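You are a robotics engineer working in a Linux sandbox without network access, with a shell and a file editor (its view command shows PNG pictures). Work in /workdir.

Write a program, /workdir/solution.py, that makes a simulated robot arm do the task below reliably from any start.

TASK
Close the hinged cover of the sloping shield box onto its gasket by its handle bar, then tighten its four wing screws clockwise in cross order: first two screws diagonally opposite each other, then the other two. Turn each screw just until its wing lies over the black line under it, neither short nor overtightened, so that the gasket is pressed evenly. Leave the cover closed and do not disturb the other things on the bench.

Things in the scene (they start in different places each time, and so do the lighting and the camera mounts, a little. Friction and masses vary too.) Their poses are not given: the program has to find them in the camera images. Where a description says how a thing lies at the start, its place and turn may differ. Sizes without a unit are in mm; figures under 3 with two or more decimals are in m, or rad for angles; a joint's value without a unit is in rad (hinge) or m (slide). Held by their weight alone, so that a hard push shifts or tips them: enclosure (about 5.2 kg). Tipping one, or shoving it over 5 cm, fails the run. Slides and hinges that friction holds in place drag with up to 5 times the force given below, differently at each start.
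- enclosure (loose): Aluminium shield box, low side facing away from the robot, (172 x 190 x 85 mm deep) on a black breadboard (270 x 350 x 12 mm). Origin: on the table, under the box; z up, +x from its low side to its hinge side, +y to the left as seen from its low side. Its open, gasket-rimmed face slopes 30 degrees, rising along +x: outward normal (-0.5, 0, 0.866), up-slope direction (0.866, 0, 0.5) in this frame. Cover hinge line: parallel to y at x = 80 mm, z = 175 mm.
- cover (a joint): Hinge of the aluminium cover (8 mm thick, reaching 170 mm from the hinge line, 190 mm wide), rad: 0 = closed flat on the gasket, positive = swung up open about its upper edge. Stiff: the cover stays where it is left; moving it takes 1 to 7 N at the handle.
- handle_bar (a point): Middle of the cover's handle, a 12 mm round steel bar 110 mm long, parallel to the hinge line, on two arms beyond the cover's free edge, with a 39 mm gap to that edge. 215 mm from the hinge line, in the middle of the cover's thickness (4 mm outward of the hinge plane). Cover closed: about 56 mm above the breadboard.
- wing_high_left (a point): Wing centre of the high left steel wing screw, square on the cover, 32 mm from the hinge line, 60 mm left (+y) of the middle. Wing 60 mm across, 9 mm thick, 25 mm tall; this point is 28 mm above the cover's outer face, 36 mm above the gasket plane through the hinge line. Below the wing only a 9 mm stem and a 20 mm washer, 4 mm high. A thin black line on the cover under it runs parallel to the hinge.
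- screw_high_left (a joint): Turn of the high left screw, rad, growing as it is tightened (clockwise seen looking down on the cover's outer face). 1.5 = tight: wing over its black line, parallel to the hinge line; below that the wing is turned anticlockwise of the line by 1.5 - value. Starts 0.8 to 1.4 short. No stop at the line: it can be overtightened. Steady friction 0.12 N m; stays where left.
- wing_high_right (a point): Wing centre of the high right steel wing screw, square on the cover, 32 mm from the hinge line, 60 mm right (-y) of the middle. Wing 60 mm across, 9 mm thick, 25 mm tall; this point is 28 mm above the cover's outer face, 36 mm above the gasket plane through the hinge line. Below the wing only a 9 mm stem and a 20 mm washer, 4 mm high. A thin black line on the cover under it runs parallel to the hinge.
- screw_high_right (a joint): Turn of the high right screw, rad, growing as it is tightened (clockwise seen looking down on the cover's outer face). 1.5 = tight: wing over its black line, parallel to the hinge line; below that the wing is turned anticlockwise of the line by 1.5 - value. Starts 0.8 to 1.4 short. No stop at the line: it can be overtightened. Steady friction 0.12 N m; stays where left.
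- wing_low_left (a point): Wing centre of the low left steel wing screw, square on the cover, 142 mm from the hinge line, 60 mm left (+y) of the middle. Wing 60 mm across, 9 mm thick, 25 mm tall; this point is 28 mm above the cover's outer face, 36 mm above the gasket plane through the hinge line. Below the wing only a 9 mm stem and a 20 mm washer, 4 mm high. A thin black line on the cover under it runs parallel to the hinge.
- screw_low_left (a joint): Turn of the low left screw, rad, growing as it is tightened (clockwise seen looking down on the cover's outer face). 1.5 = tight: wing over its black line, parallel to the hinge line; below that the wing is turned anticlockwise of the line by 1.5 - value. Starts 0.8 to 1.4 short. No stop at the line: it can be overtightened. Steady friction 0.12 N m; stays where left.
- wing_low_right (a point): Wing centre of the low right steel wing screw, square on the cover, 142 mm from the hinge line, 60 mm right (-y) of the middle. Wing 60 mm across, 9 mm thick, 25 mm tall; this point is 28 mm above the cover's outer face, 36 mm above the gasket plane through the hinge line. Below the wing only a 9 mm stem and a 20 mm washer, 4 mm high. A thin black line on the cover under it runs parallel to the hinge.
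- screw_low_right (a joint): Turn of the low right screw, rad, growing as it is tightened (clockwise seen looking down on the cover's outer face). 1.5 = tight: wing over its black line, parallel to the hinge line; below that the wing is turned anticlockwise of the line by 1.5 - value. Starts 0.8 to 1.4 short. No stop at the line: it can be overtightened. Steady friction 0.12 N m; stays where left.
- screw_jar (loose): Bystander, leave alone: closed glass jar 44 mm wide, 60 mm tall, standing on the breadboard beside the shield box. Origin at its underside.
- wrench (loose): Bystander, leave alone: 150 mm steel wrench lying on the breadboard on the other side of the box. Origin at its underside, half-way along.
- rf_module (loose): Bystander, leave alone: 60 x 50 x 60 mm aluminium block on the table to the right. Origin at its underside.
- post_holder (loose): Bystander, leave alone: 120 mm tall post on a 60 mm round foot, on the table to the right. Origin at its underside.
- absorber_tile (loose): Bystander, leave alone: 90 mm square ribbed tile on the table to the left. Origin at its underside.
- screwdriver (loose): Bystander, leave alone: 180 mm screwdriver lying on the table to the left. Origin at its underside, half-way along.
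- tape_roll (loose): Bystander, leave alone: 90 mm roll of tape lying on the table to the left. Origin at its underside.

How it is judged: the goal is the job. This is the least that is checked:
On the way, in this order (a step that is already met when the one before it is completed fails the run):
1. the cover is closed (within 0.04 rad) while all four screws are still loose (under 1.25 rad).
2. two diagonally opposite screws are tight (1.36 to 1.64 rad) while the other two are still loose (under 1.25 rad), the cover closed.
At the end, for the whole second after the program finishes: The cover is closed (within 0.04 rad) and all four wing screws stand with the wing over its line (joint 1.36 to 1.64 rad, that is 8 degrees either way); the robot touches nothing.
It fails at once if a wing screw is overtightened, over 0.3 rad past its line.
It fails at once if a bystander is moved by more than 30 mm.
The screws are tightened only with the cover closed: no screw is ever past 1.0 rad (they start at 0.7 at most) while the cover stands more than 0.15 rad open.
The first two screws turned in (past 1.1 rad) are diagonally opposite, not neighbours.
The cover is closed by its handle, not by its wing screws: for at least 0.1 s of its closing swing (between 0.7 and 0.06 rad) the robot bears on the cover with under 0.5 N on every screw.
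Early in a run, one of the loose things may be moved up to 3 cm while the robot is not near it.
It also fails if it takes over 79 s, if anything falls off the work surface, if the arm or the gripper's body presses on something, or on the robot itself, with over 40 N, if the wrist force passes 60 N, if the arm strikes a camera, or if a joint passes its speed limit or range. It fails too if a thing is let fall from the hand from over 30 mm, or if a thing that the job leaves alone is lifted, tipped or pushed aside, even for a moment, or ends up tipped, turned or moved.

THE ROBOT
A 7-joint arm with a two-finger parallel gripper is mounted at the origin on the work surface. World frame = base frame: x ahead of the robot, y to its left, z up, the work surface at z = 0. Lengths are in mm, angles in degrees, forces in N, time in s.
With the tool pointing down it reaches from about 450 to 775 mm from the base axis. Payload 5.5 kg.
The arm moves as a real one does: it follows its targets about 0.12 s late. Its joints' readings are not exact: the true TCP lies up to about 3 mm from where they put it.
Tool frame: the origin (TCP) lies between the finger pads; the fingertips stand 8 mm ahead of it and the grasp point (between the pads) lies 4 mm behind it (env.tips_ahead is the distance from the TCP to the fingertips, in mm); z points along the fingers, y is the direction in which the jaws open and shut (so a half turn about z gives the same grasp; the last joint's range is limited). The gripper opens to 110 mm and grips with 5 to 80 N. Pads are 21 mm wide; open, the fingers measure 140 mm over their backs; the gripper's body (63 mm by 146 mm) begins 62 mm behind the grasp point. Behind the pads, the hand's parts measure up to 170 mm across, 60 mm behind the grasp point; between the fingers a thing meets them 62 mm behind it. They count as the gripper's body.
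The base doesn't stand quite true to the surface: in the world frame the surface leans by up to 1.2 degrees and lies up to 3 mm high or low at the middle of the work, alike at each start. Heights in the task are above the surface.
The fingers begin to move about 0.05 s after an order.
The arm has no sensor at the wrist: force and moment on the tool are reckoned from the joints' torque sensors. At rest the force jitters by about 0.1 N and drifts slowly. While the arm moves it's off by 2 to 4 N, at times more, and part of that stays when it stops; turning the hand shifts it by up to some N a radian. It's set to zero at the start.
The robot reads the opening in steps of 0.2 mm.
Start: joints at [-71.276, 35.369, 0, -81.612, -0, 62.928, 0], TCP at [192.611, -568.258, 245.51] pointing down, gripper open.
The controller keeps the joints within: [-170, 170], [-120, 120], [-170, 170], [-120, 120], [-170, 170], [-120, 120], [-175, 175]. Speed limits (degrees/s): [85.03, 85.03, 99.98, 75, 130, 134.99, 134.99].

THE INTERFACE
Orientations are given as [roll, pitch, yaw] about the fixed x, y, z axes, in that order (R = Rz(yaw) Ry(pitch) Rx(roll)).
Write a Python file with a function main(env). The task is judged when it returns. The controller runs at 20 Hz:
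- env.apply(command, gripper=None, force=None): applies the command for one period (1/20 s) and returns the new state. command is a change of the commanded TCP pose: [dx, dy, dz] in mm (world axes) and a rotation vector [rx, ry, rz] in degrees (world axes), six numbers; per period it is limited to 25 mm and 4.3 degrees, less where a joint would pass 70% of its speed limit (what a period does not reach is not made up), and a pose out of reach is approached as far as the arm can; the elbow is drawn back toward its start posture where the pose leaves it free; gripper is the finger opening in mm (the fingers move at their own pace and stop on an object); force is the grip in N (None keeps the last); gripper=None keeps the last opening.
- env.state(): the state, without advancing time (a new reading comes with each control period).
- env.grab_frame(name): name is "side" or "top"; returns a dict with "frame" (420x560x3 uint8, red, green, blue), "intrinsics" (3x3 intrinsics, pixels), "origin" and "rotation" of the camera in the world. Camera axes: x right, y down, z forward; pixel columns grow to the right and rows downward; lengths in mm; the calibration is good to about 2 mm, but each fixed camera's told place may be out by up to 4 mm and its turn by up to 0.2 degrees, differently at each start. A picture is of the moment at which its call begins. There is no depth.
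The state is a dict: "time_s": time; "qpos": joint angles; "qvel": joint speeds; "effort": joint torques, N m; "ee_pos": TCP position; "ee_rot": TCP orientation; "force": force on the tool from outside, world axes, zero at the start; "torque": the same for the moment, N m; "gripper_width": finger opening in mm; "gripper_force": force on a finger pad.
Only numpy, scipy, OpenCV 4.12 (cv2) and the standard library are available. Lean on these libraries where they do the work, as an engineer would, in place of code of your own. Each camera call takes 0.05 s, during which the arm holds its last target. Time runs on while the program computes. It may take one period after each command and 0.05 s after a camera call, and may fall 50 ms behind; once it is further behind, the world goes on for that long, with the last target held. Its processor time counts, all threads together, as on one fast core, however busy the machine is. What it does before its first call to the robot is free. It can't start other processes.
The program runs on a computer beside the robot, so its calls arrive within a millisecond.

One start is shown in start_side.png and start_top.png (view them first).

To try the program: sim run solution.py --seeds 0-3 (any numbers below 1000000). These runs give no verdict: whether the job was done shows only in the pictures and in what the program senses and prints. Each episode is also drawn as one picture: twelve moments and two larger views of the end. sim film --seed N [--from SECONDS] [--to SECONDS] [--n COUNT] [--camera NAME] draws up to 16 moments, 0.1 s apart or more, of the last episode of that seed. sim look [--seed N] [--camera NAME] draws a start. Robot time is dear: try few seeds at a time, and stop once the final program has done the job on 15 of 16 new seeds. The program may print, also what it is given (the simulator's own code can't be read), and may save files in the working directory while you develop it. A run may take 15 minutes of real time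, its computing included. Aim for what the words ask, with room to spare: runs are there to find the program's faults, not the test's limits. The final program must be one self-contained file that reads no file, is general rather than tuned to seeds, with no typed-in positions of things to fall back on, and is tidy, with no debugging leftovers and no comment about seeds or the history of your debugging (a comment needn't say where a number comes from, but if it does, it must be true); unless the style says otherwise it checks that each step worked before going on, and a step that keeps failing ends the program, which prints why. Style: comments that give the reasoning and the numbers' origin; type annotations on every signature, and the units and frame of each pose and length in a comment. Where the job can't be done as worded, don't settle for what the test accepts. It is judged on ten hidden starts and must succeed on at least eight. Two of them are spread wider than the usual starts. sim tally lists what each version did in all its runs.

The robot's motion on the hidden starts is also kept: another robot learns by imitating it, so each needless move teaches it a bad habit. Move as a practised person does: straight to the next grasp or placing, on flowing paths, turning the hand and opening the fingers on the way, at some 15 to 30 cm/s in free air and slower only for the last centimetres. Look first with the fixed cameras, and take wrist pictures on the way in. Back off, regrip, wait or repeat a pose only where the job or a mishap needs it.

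View /workdir/start_side.png

View /workdir/start_top.png

```bash
cd /workdir; ls -la; sim --help; nproc; python3 -V; python3 -c "import scipy, numpy; print(scipy.__version__, numpy.__version__)"; pip list 2>/dev/null
```

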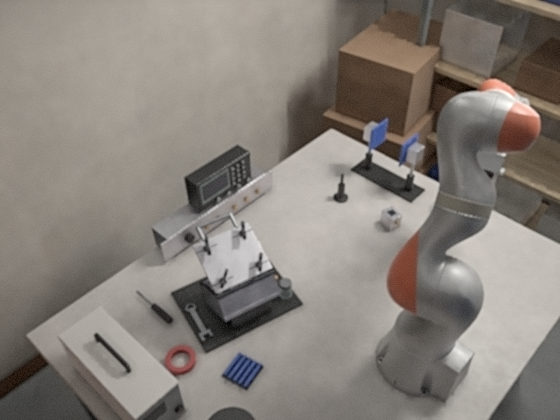

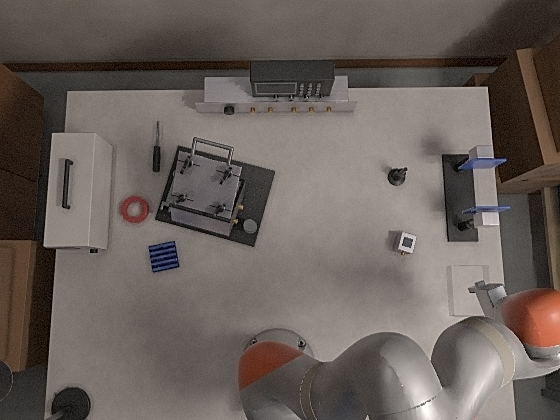

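```text
total 676
drwxr-xr-x  3 agent agent   4096 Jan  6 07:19 .
drwxr-xr-x 23 root  root    4096 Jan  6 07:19 ..
drwxr-xr-x  2 agent agent   4096 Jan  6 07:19 pics
-rw-r--r--  1 agent agent 321249 Jan  1  1970 start_side.png
-rw-r--r--  1 agent agent 355173 Jan  1  1970 start_top.png
usage: sim [-h] {run,look,film,tally} ...

positional arguments:
  {run,look,film,tally}

options:
  -h, --help            show this help message and exit
4
Python 3.13.15
1.16.1 2.3.5
```

```bash
cd /workdir; for c in run look film tally; do sim $c --help; done; ls pics; python3 -c "
import cv2
a=cv2.imread('start_top.png');b=cv2.imread('start_side.png');print(a.shape)
A=cv2.resize(a[120:260,140:290],None,fx=6,fy=6,interpolation=cv2.INTER_CUBIC);B=cv2.resize(b[205:345,160:310],None,fx=6,fy=6,interpolation=cv2.INTER_CUBIC)
cv2.imwrite('z.png',cv2.hconcat([A,B]))"
```

View /workdir/z.png

```text
usage: sim run [-h] [--seeds SEEDS] [--film] program

positional arguments:
  program

options:
  -h, --help     show this help message and exit
  --seeds SEEDS
  --film
usage: sim look [-h] [--seed SEED] [--camera CAMERA]

options:
  -h, --help       show this help message and exit
  --seed SEED
  --camera CAMERA
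usage: sim film [-h] [--seed SEED] [--from START] [--to STOP] [--n N]
                [--camera CAMERA]

options:
  -h, --help       show this help message and exit
  --seed SEED
  --from START
  --to STOP
  --n N
  --camera CAMERA
usage: sim tally [-h] [program]

positional arguments:
  program

options:
  -h, --help  show this help message and exit
(420, 560, 3)
```

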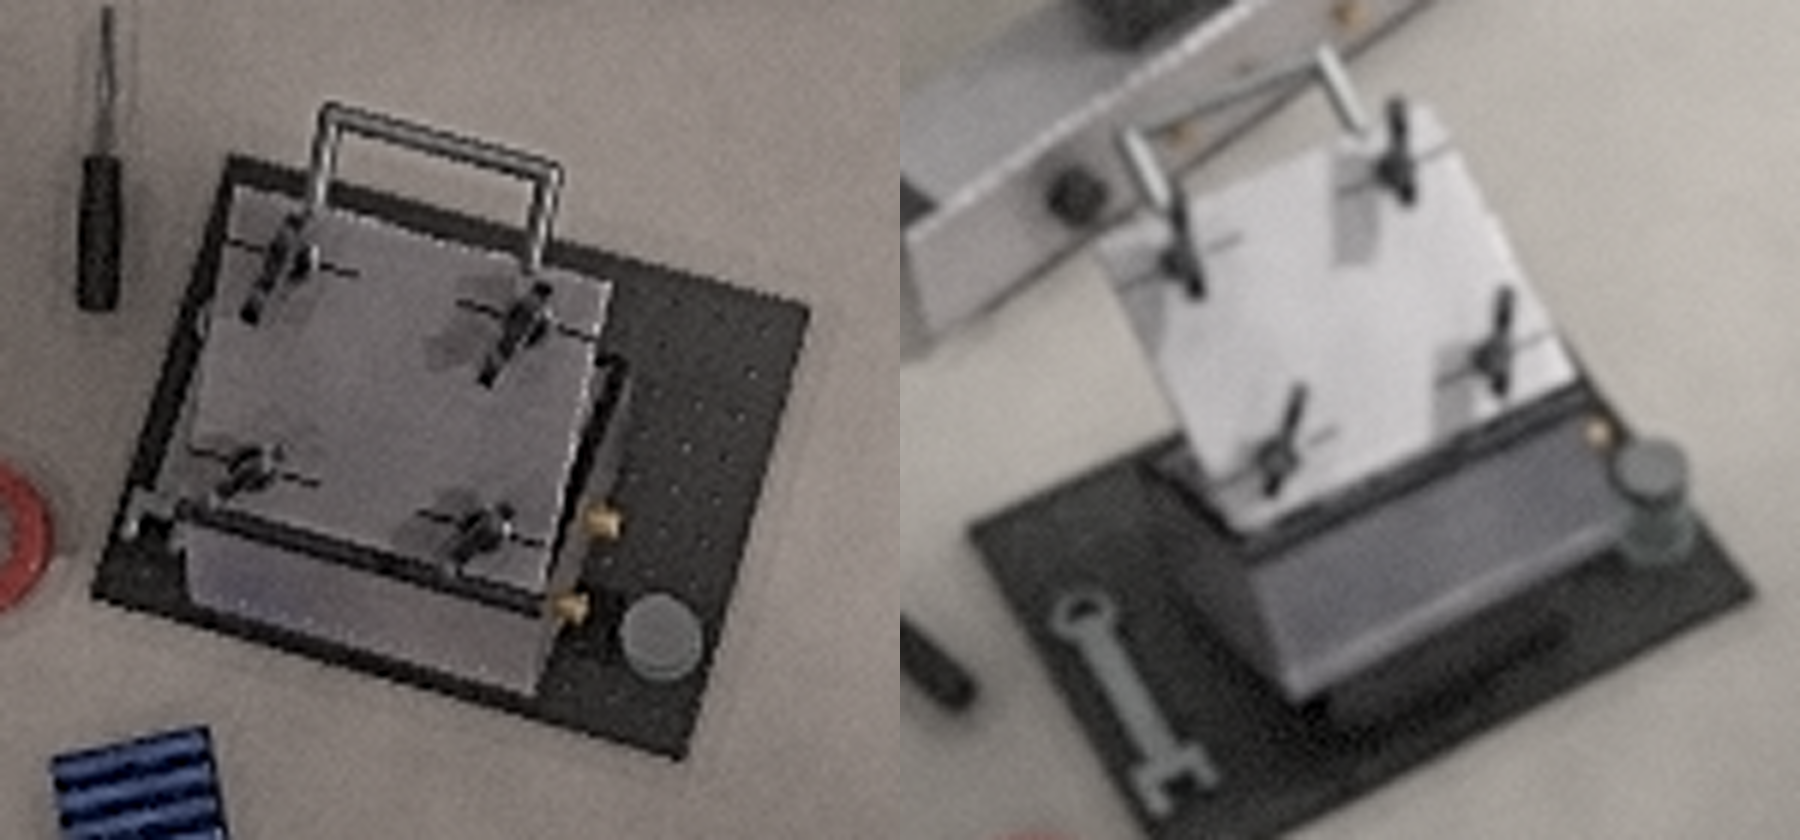

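```bash
cd /workdir; mkdir -p data; cat > cap.py <<'E'
import numpy as np, glob, pickle
def main(env):
    n=len(glob.glob('data/c*.pkl'))
    s=env.state(); d={'state':s}
    for c in ('top','side'):
        d[c]=[env.grab_frame(c) for _ in range(3)]
    print(s, env.tips_ahead, [a for a in dir(env) if a[0]!='_'])
    for c in ('top','side'): print({k:v for k,v in d[c][0].items() if k!='frame'})
    import time
    pickle.dump(d,open('data/c%d.pkl'%time.time_ns(),'wb'))
E
time sim run cap.py --seeds 0-1; ls data pics; sim look --seed 0 --camera top
```

```text
seed 0: ran (1.6 s)
  peaks (forces smoothed over 0.04 s; joint_speed as a share of its limit): {'wrist_N': 0.03, 'joint_speed': 0.0}
  printed:
    {'time_s': 0.0, 'qpos': array([-7.12762521e+01,  3.53685294e+01,  5.66348899e-04, -8.16119775e+01,
            7.73448425e-07,  6.29272303e+01,  5.54502277e-04]), 'qvel': array([-0.03581587, -0.02508296, -0.02841316,  0.00485634,  0.03058637,
            0.06988305,  0.00565251]), 'effort': array([ 5.19791505e-02, -5.97070699e+01, -4.55613455e-01,  2.49149988e+01,
           -6.41483285e-01, -3.68804755e-02,  2.34443317e-02]), 'ee_pos': array([ 192.61432563, -568.26168656,  245.51268064]), 'ee_rot': array([1.79999671e+02, 9.22628168e-02, 1.08723654e+02]), 'force': array([0., 0., 0.]), 'torque': array([-0.00292537, -0.00189223, -0.00440021]), 'gripper_force': 0.0, 'gripper_width': 110.594} 8.0 ['Unreachable', 'apply', 'grab_frame', 'state', 'tips_ahead']
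    {'intrinsics': array([[462.81251973,   0.        , 270.46710028],
           [  0.        , 462.81251973, 202.66689471],
           [  0.        ,   0.        ,   1.        ]]), 'origin': array([ 287.33853574,  -17.89556381, 1529.21216902]), 'rotation': array([-169.86007298,    0.72577666,  -90.33863748])}
    {'intrinsics': array([[552.53340126,   0.        , 288.86214316],
           [  0.        , 552.53340126, 225.04754777],
           [  0.        ,   0.        ,   1.        ]]), 'origin': array([-311.9771427 ,  867.91883087, 1444.93551222]), 'rotation': array([-135.86741573,   -0.36614024, -135.71807459])}
seed 1: ran (1.6 s)
  peaks (forces smoothed over 0.04 s; joint_speed as a share of its limit): {'wrist_N': 0.03, 'joint_speed': 0.0}
  printed:
    {'time_s': 0.0, 'qpos': array([-7.12758957e+01,  3.53688560e+01,  6.93284412e-05, -8.16123322e+01,
            1.01449838e-04,  6.29281730e+01, -1.49932746e-04]), 'qvel': array([-0.0297578 , -0.00969762,  0.05062623,  0.04069563,  0.03578667,
            0.0384369 ,  0.01752139]), 'effort': array([ 5.53833694e-02, -5.96817393e+01, -4.43436102e-01,  2.49451521e+01,
           -6.18919089e-01, -2.71517422e-02,  2.30477223e-02]), 'ee_pos': array([ 192.61113158, -568.2543065 ,  245.50704321]), 'ee_rot': array([1.79999870e+02, 9.06387764e-02, 1.08724265e+02]), 'force': array([0., 0., 0.]), 'torque': array([ 0.00434218, -0.0099347 ,  0.00293928]), 'gripper_force': 0.0, 'gripper_width': 110.594} 8.0 ['Unreachable', 'apply', 'grab_frame', 'state', 'tips_ahead']
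    {'intrinsics': array([[462.81251973,   0.        , 270.46710028],
           [  0.        , 462.81251973, 202.66689471],
           [  0.        ,   0.        ,   1.        ]]), 'origin': array([ 272.44503297,   -8.39668011, 1552.08614903]), 'rotation': array([-169.48541894,    1.0197889 ,  -91.14438825])}
    {'intrinsics': array([[552.53340126,   0.        , 288.86214316],
           [  0.        , 552.53340126, 225.04754777],
           [  0.        ,   0.        ,   1.        ]]), 'origin': array([-312.37905241,  882.25568347, 1459.31837352]), 'rotation': array([-136.15922452,    1.20944278, -137.50578085])}
2 run
data:
c1799220018465139178.pkl
c1799220018583671523.pkl

pics:
picture: /workdir/pics/look_1.png

real	0m3.393s
user	0m0.017s
sys	0m0.013s
```

```bash
cd /workdir; sed -i '/print/d' cap.py; sim run cap.py --seeds 2-23 | tail -3; python3 -c "
import glob,os
for i,f in enumerate(sorted(glob.glob('data/c*.pkl'))): os.rename(f,'data/s%d.pkl'%i)
import pickle,cv2,numpy as np
T=[];S=[]
for i in range(24):
    d=pickle.load(open('data/s%d.pkl'%i,'rb'));T.append(d['top'][0]['frame'][60:300,90:410,::-1]);S.append(d['side'][0]['frame'][140:380,100:420,::-1])
for n,L in(('t',T),('s',S)): cv2.imwrite(n+'.png',np.vstack([np.hstack(L[i:i+6]) for i in range(0,24,6)]))
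"
```

View /workdir/t.png

View /workdir/s.png

```text
seed 23: ran (1.6 s)
  peaks (forces smoothed over 0.04 s; joint_speed as a share of its limit): {'wrist_N': 0.03, 'joint_speed': 0.0}
22 run
```

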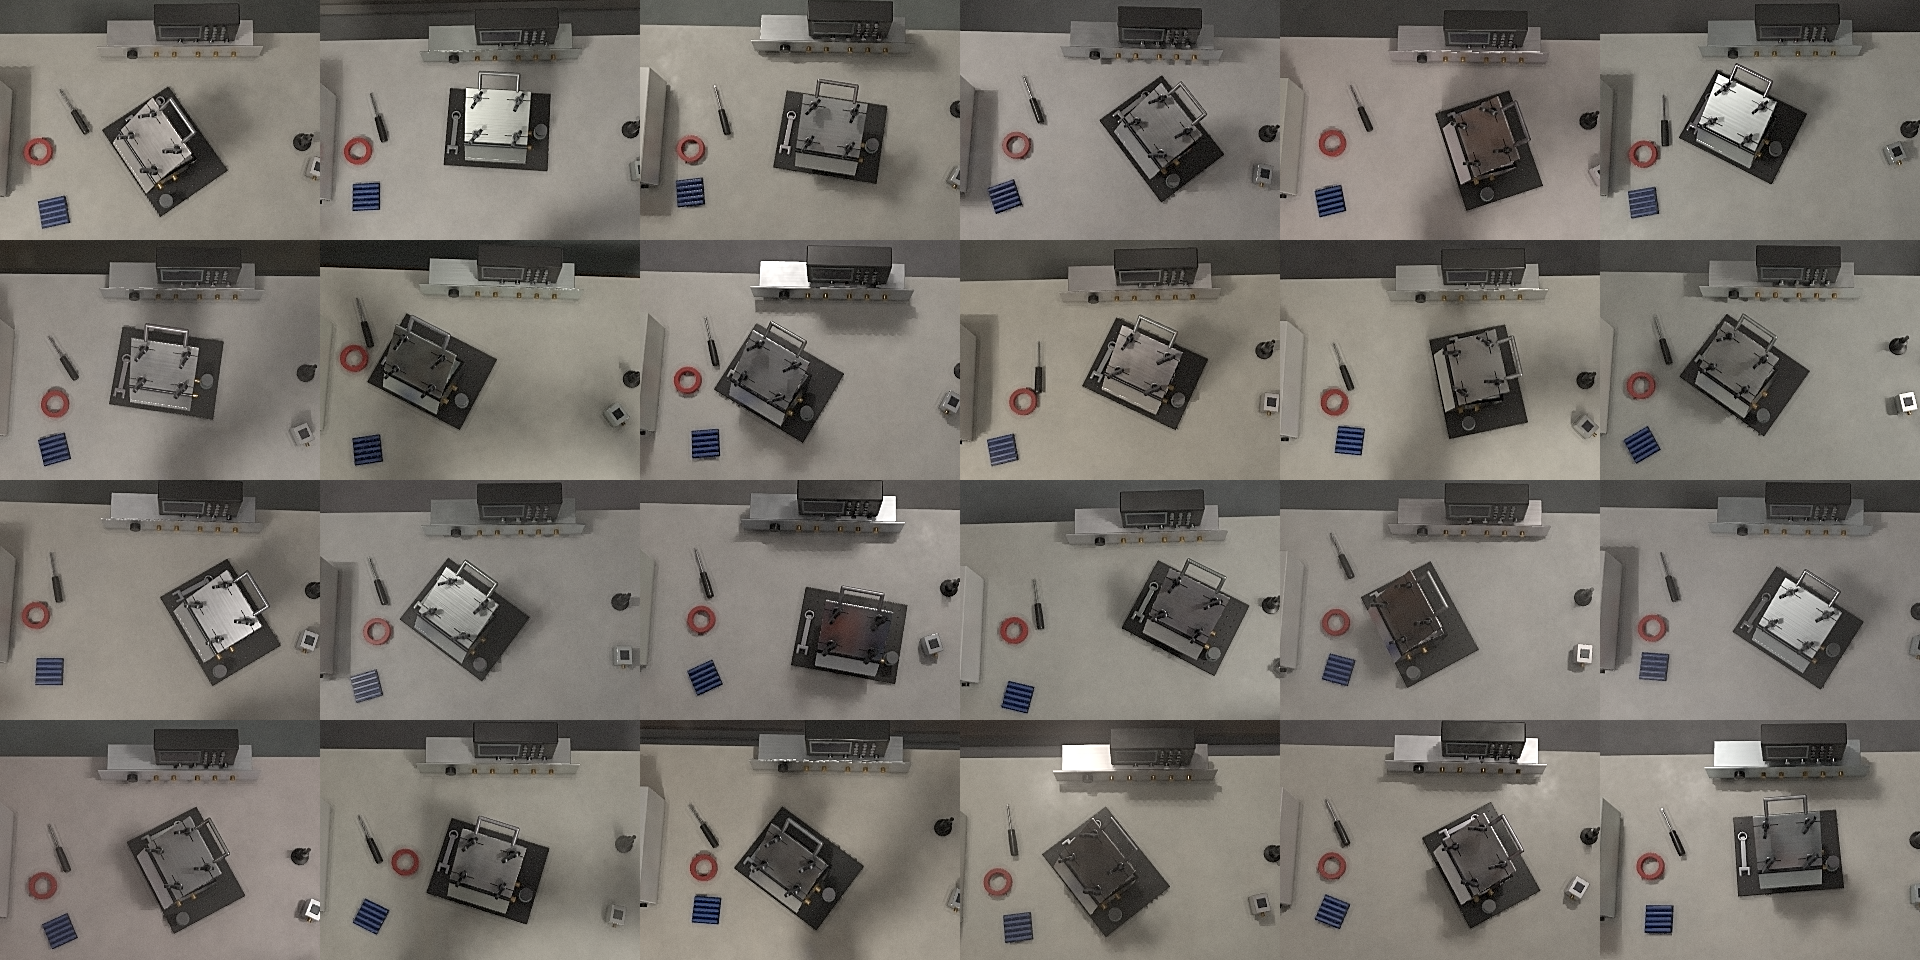

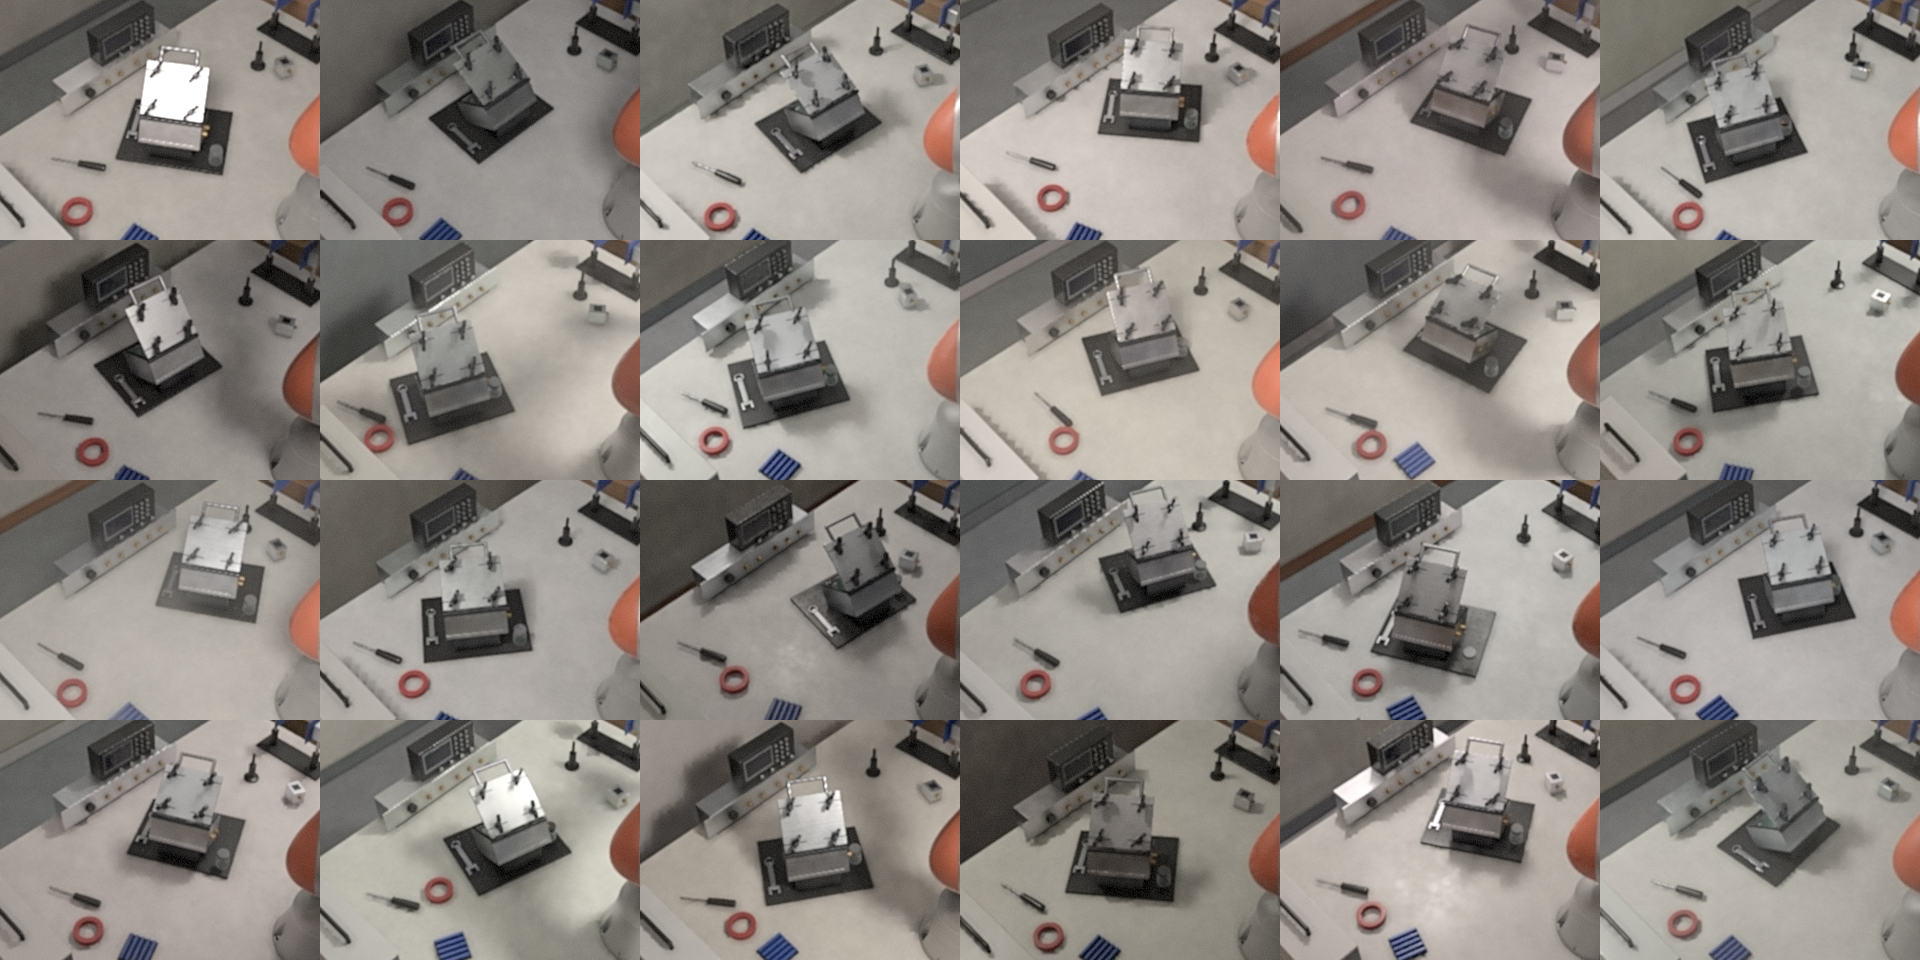

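```bash
cd /workdir; cat > v0.py <<'E'
import numpy as np, cv2, pickle, time
from scipy.spatial.transform import Rotation as Ro
from scipy.ndimage import map_coordinates as mc
from scipy.optimize import least_squares
class V:
    def __init__(s,f):
        s.K=f['intrinsics'];s.o=f['origin'];s.R=Ro.from_euler('xyz',f['rotation'],degrees=True).as_matrix();s.rgb=f['frame']
        s.g=np.log(cv2.GaussianBlur(cv2.cvtColor(s.rgb,cv2.COLOR_RGB2GRAY).astype('f4'),(0,0),.7)+10)
    def p(s,P):
        c=(P-s.o)@s.R@s.K.T;return c[...,:2]/c[...,2:]
def coarse(vs):
    xs=np.arange(150,1100,6.);ys=np.arange(-600,700,6.)
    X,Y=np.meshgrid(xs,ys);G=0
    for v in vs:
        u=v.p(np.dstack([X,Y,X*0+10])).astype('f4');b=cv2.remap(v.g,u,None,1,borderMode=cv2.BORDER_REPLICATE);b=cv2.GaussianBlur(b,(0,0),1)
        g=np.dstack([cv2.Sobel(b,-1,1,0),cv2.Sobel(b,-1,0,1)]);G=G+g/(np.linalg.norm(g,axis=2,keepdims=True)+.5)
    best=(-1,)
    for a in np.radians(np.arange(90,270,3)):
        T=np.zeros((81,81,2),'f4');R=np.array([[np.cos(a),-np.sin(a)],[np.sin(a),np.cos(a)]])
        for n,h,l in(((1,0),135,175),((-1,0),135,175),((0,1),175,135),((0,-1),175,135)):
            n=R@n;t=np.array([-n[1],n[0]]);p=np.rint((n*h+np.arange(-l,l,6)[:,None]*t)/6+40).astype(int);T[p[:,1],p[:,0]]=n
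        m=cv2.matchTemplate(G,T,cv2.TM_CCORR);_,s,_,l=cv2.minMaxLoc(m)
        if s>best[0]:best=(s,xs[l[0]+40],ys[l[1]+40],a)
    return best
def load(i):
    d=pickle.load(open('data/s%d.pkl'%i,'rb'));return [V(d[c][0]) for c in('top','side')]
if __name__=='__main__':
  O=[]
  for i in range(24):
    vs=load(i);t=time.time();b=coarse(vs);print(i,np.round(b[:3]),round(np.degrees(b[3])),'r',round(np.hypot(b[1],b[2])),'rel',round(np.degrees(b[3]-np.arctan2(b[2],b[1]))-180),round(time.time()-t,2));O.append(b)
  np.save('coarse.npy',O)
E
python3 v0.py
```

```text
0 [242. 534.  54.] 123 r 537 rel -63 0.19
1 [240. 606.  18.] 177 r 606 rel -5 0.16
2 [264. 558.  -6.] 171 r 558 rel -8 0.15
3 [271. 588. -72.] 129 r 592 rel -44 0.15
4 [283. 540. -66.] 108 r 544 rel -65 0.16
5 [281. 612. 126.] 153 r 625 rel -39 0.16
6 [281. 600.  42.] 171 r 601 rel -13 0.17
7 [272. 588. 222.] 156 r 629 rel -45 0.16
8 [263. 558. 174.] 150 r 584 rel -47 0.16
9 [249. 606.  -6.] 156 r 606 rel -23 0.16
10 [255. 570. -30.] 102 r 571 rel -75 0.16
11 [277. 588. 126.] 147 r 601 rel -45 0.16
12 [ 248.  540. -132.] 120 r 556 rel -46 0.17
13 [255. 564. 138.] 144 r 581 rel -50 0.17
14 [263. 492. -96.] 171 r 501 rel 2 0.17
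15 [ 266.  594. -126.] 150 r 607 rel -18 0.17
16 [241. 540. 168.] 120 r 566 rel -77 0.17
17 [269. 534. -30.] 147 r 535 rel -30 0.16
18 [267. 546. -12.] 117 r 546 rel -62 0.16
19 [289. 516.  30.] 162 r 517 rel -21 0.16
20 [277. 516. 102.] 144 r 526 rel -47 0.16
21 [251. 540. 108.] 126 r 551 rel -65 0.16
22 [248. 528. -54.] 120 r 531 rel -54 0.16
23 [268. 588.   0.] 183 r 588 rel 3 0.17
```

```bash
cd /workdir; cat > v1.py <<'E'
from v0 import *
def Rz(a):return Ro.from_euler('z',a).as_matrix()
def fitboard(vs,b):
    p=np.array([b[1],b[2],b[3],0,0,0.]);
    pts=[];nr=[]
    for n,h,l in(((1,0),135,175),((-1,0),135,175),((0,1),175,135),((0,-1),175,135)):
        n=np.array([*n,0.]);t=np.array([-n[1],n[0],0])
        for s in np.arange(-l+8,l-7,7):pts.append(n*h+s*t);nr.append(n)
    pts=np.array(pts);nr=np.array(nr)
    def W(p,P):return P@(Ro.from_euler('xy',p[4:6]).as_matrix()@Rz(p[2])).T+[p[0],p[1],p[3]]
    for rng in(4,2,2):
        M=[]
        for v in vs:
            P=pts.copy();N=nr@Rz(p[2]).T;P[:,2]=np.where(((v.o-W(p,P))*N).sum(1)>0,0,12)
            u=v.p(W(p,P));t=v.p(W(p,P+np.cross(nr,[0,0,1])))-u;n=t[:,::-1]*[1,-1];n/=np.linalg.norm(n,axis=1)[:,None];n*=np.sign(((v.p(W(p,P+nr))-u)*n).sum(1))[:,None]
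            o=np.arange(-rng,rng+.01,.125);S=u[:,None]+o[None,:,None]*n[:,None];I=np.exp(v.g)
            f=lambda S:mc(I,[S[...,1],S[...,0]],order=3)
            g=f(S+.5*n[:,None])-f(S-.5*n[:,None]);k=g.argmax(1);ok=(g.max(1)>6)&(k>0)&(k<len(o)-1)
            M.append((v,P[ok],S[np.arange(len(k)),k][ok],n[ok]))
        res=lambda p:np.concatenate([((v.p(W(p,P))-u)*n).sum(1) for v,P,u,n in M])
        r=least_squares(res,p,loss='cauchy',f_scale=.4,x_scale=[1,1,.01,1,.01,.01]);p=r.x
    return p,np.median(abs(r.fun))
def cov(q,r,y,h):
    e=q-np.pi/6;d=np.array([-np.cos(e),0,np.sin(e)]);n=np.array([np.sin(e),0,np.cos(e)])
    return np.array([80,0,175])+r*d+h*n+[0,y,0]
if __name__=='__main__':
  B=np.load('coarse.npy');O=[];ims=[]
  for i in range(24):
    vs=load(i);p,m=fitboard(vs,B[i]);print(i,p[[0,1,3]].round(1),np.degrees(p[[2,4,5]]).round(2),round(m,2));O.append(p)
    if i in(0,1,4,14):
      row=[]
      for v in vs:
        W=lambda P:np.array(P)@Rz(p[2]).T+[p[0],p[1],p[3]];c=v.p(W([0,0,110])).astype(int)-75;k=6
        im=cv2.resize(v.rgb[c[1]:c[1]+150,c[0]:c[0]+150,::-1],None,fx=k,fy=k,interpolation=2);im=(255*(im/255)**.7).astype('u1')
        def L(P,col):cv2.polylines(im,[((v.p(W(P))-c+.5)*k).astype('i4')],True,col)
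        L([[135,175,12],[135,-175,12],[-135,-175,12],[-135,175,12]],(0,255,0));L([[80,95,175],[80,-95,175]],(0,0,255))
        for q in(.8,1.1):L([cov(q,0,95,8),cov(q,170,95,8),cov(q,170,-95,8),cov(q,0,-95,8)],(255,255,0))
        row.append(im)
      ims.append(np.vstack(row))
  cv2.imwrite('z.png',cv2.resize(np.hstack(ims),None,fx=.55,fy=.55,interpolation=3));np.save('board.npy',O);print(np.mean(O,0),np.std(O,0))
E
python3 v1.py
```

View /workdir/z.png

```text
0 [536.5  55.4  -5.3] [124.26   1.23  -0.14] 0.24
1 [608.6  22.7   1.6] [175.35   0.71   2.64] 0.12
2 [559.9  -4.9   1.3] [172.58   2.09   1.63] 0.24
3 [585.3 -72.5  -2.4] [127.95   2.07   1.02] 0.13
4 [544.2 -71.7  -7.4] [108.62   2.01   0.31] 0.19
5 [611.6 126.9   1.5] [152.66   1.9    2.22] 0.13
6 [597.1  45.2   8.2] [171.86   0.19   2.01] 0.14
7 [591.3 220.7   8.8] [153.74  -0.78  -0.79] 0.24
8 [561.3 170.2   1.4] [150.91   1.32   1.89] 0.27
9 [607.3 -10.4 -12.2] [153.43   0.69  -1.38] 0.13
10 [565.  -32.6   1.2] [101.39   2.2    0.6 ] 0.13
11 [589.2 123.3  -1. ] [145.39   1.74   1.61] 0.24
12 [ 544.6 -137.1  -13.5] [121.89   1.43   0.82] 0.14
13 [566.3 133.9   5.3] [142.63  -1.28  -1.97] 0.24
14 [495.2 -95.3   6. ] [170.84   1.46   1.75] 0.24
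15 [ 587.  -129.2    7.8] [150.9    1.61   2.86] 0.14
16 [540.1 168.1   2.2] [119.29   1.72   0.87] 0.14
17 [529.3 -28.7  10.2] [148.29   3.87   3.61] 0.25
18 [546.8 -14.4   8.1] [117.85   2.38   3.24] 0.25
19 [517.   28.    7.9] [162.45   0.66   2.58] 0.14
20 [517.9 101.3  -3.6] [144.64   1.8    1.42] 0.14
21 [541.  102.8  -2.6] [126.93   1.77   1.91] 0.29
22 [534.9 -62.9  -8.5] [119.42   1.41   0.76] 0.25
23 [592.8  -0.7  -4.2] [184.13   1.71   0.48] 0.24
[5.61257862e+02 2.65993090e+01 2.50702445e+00 4.53270534e-01
 2.46429998e-02 2.17651581e-02] [3.18191883e+01 9.71762337e+01 3.90517573e-01 6.59642733e+00
 1.77667558e-02 2.37835311e-02]
```

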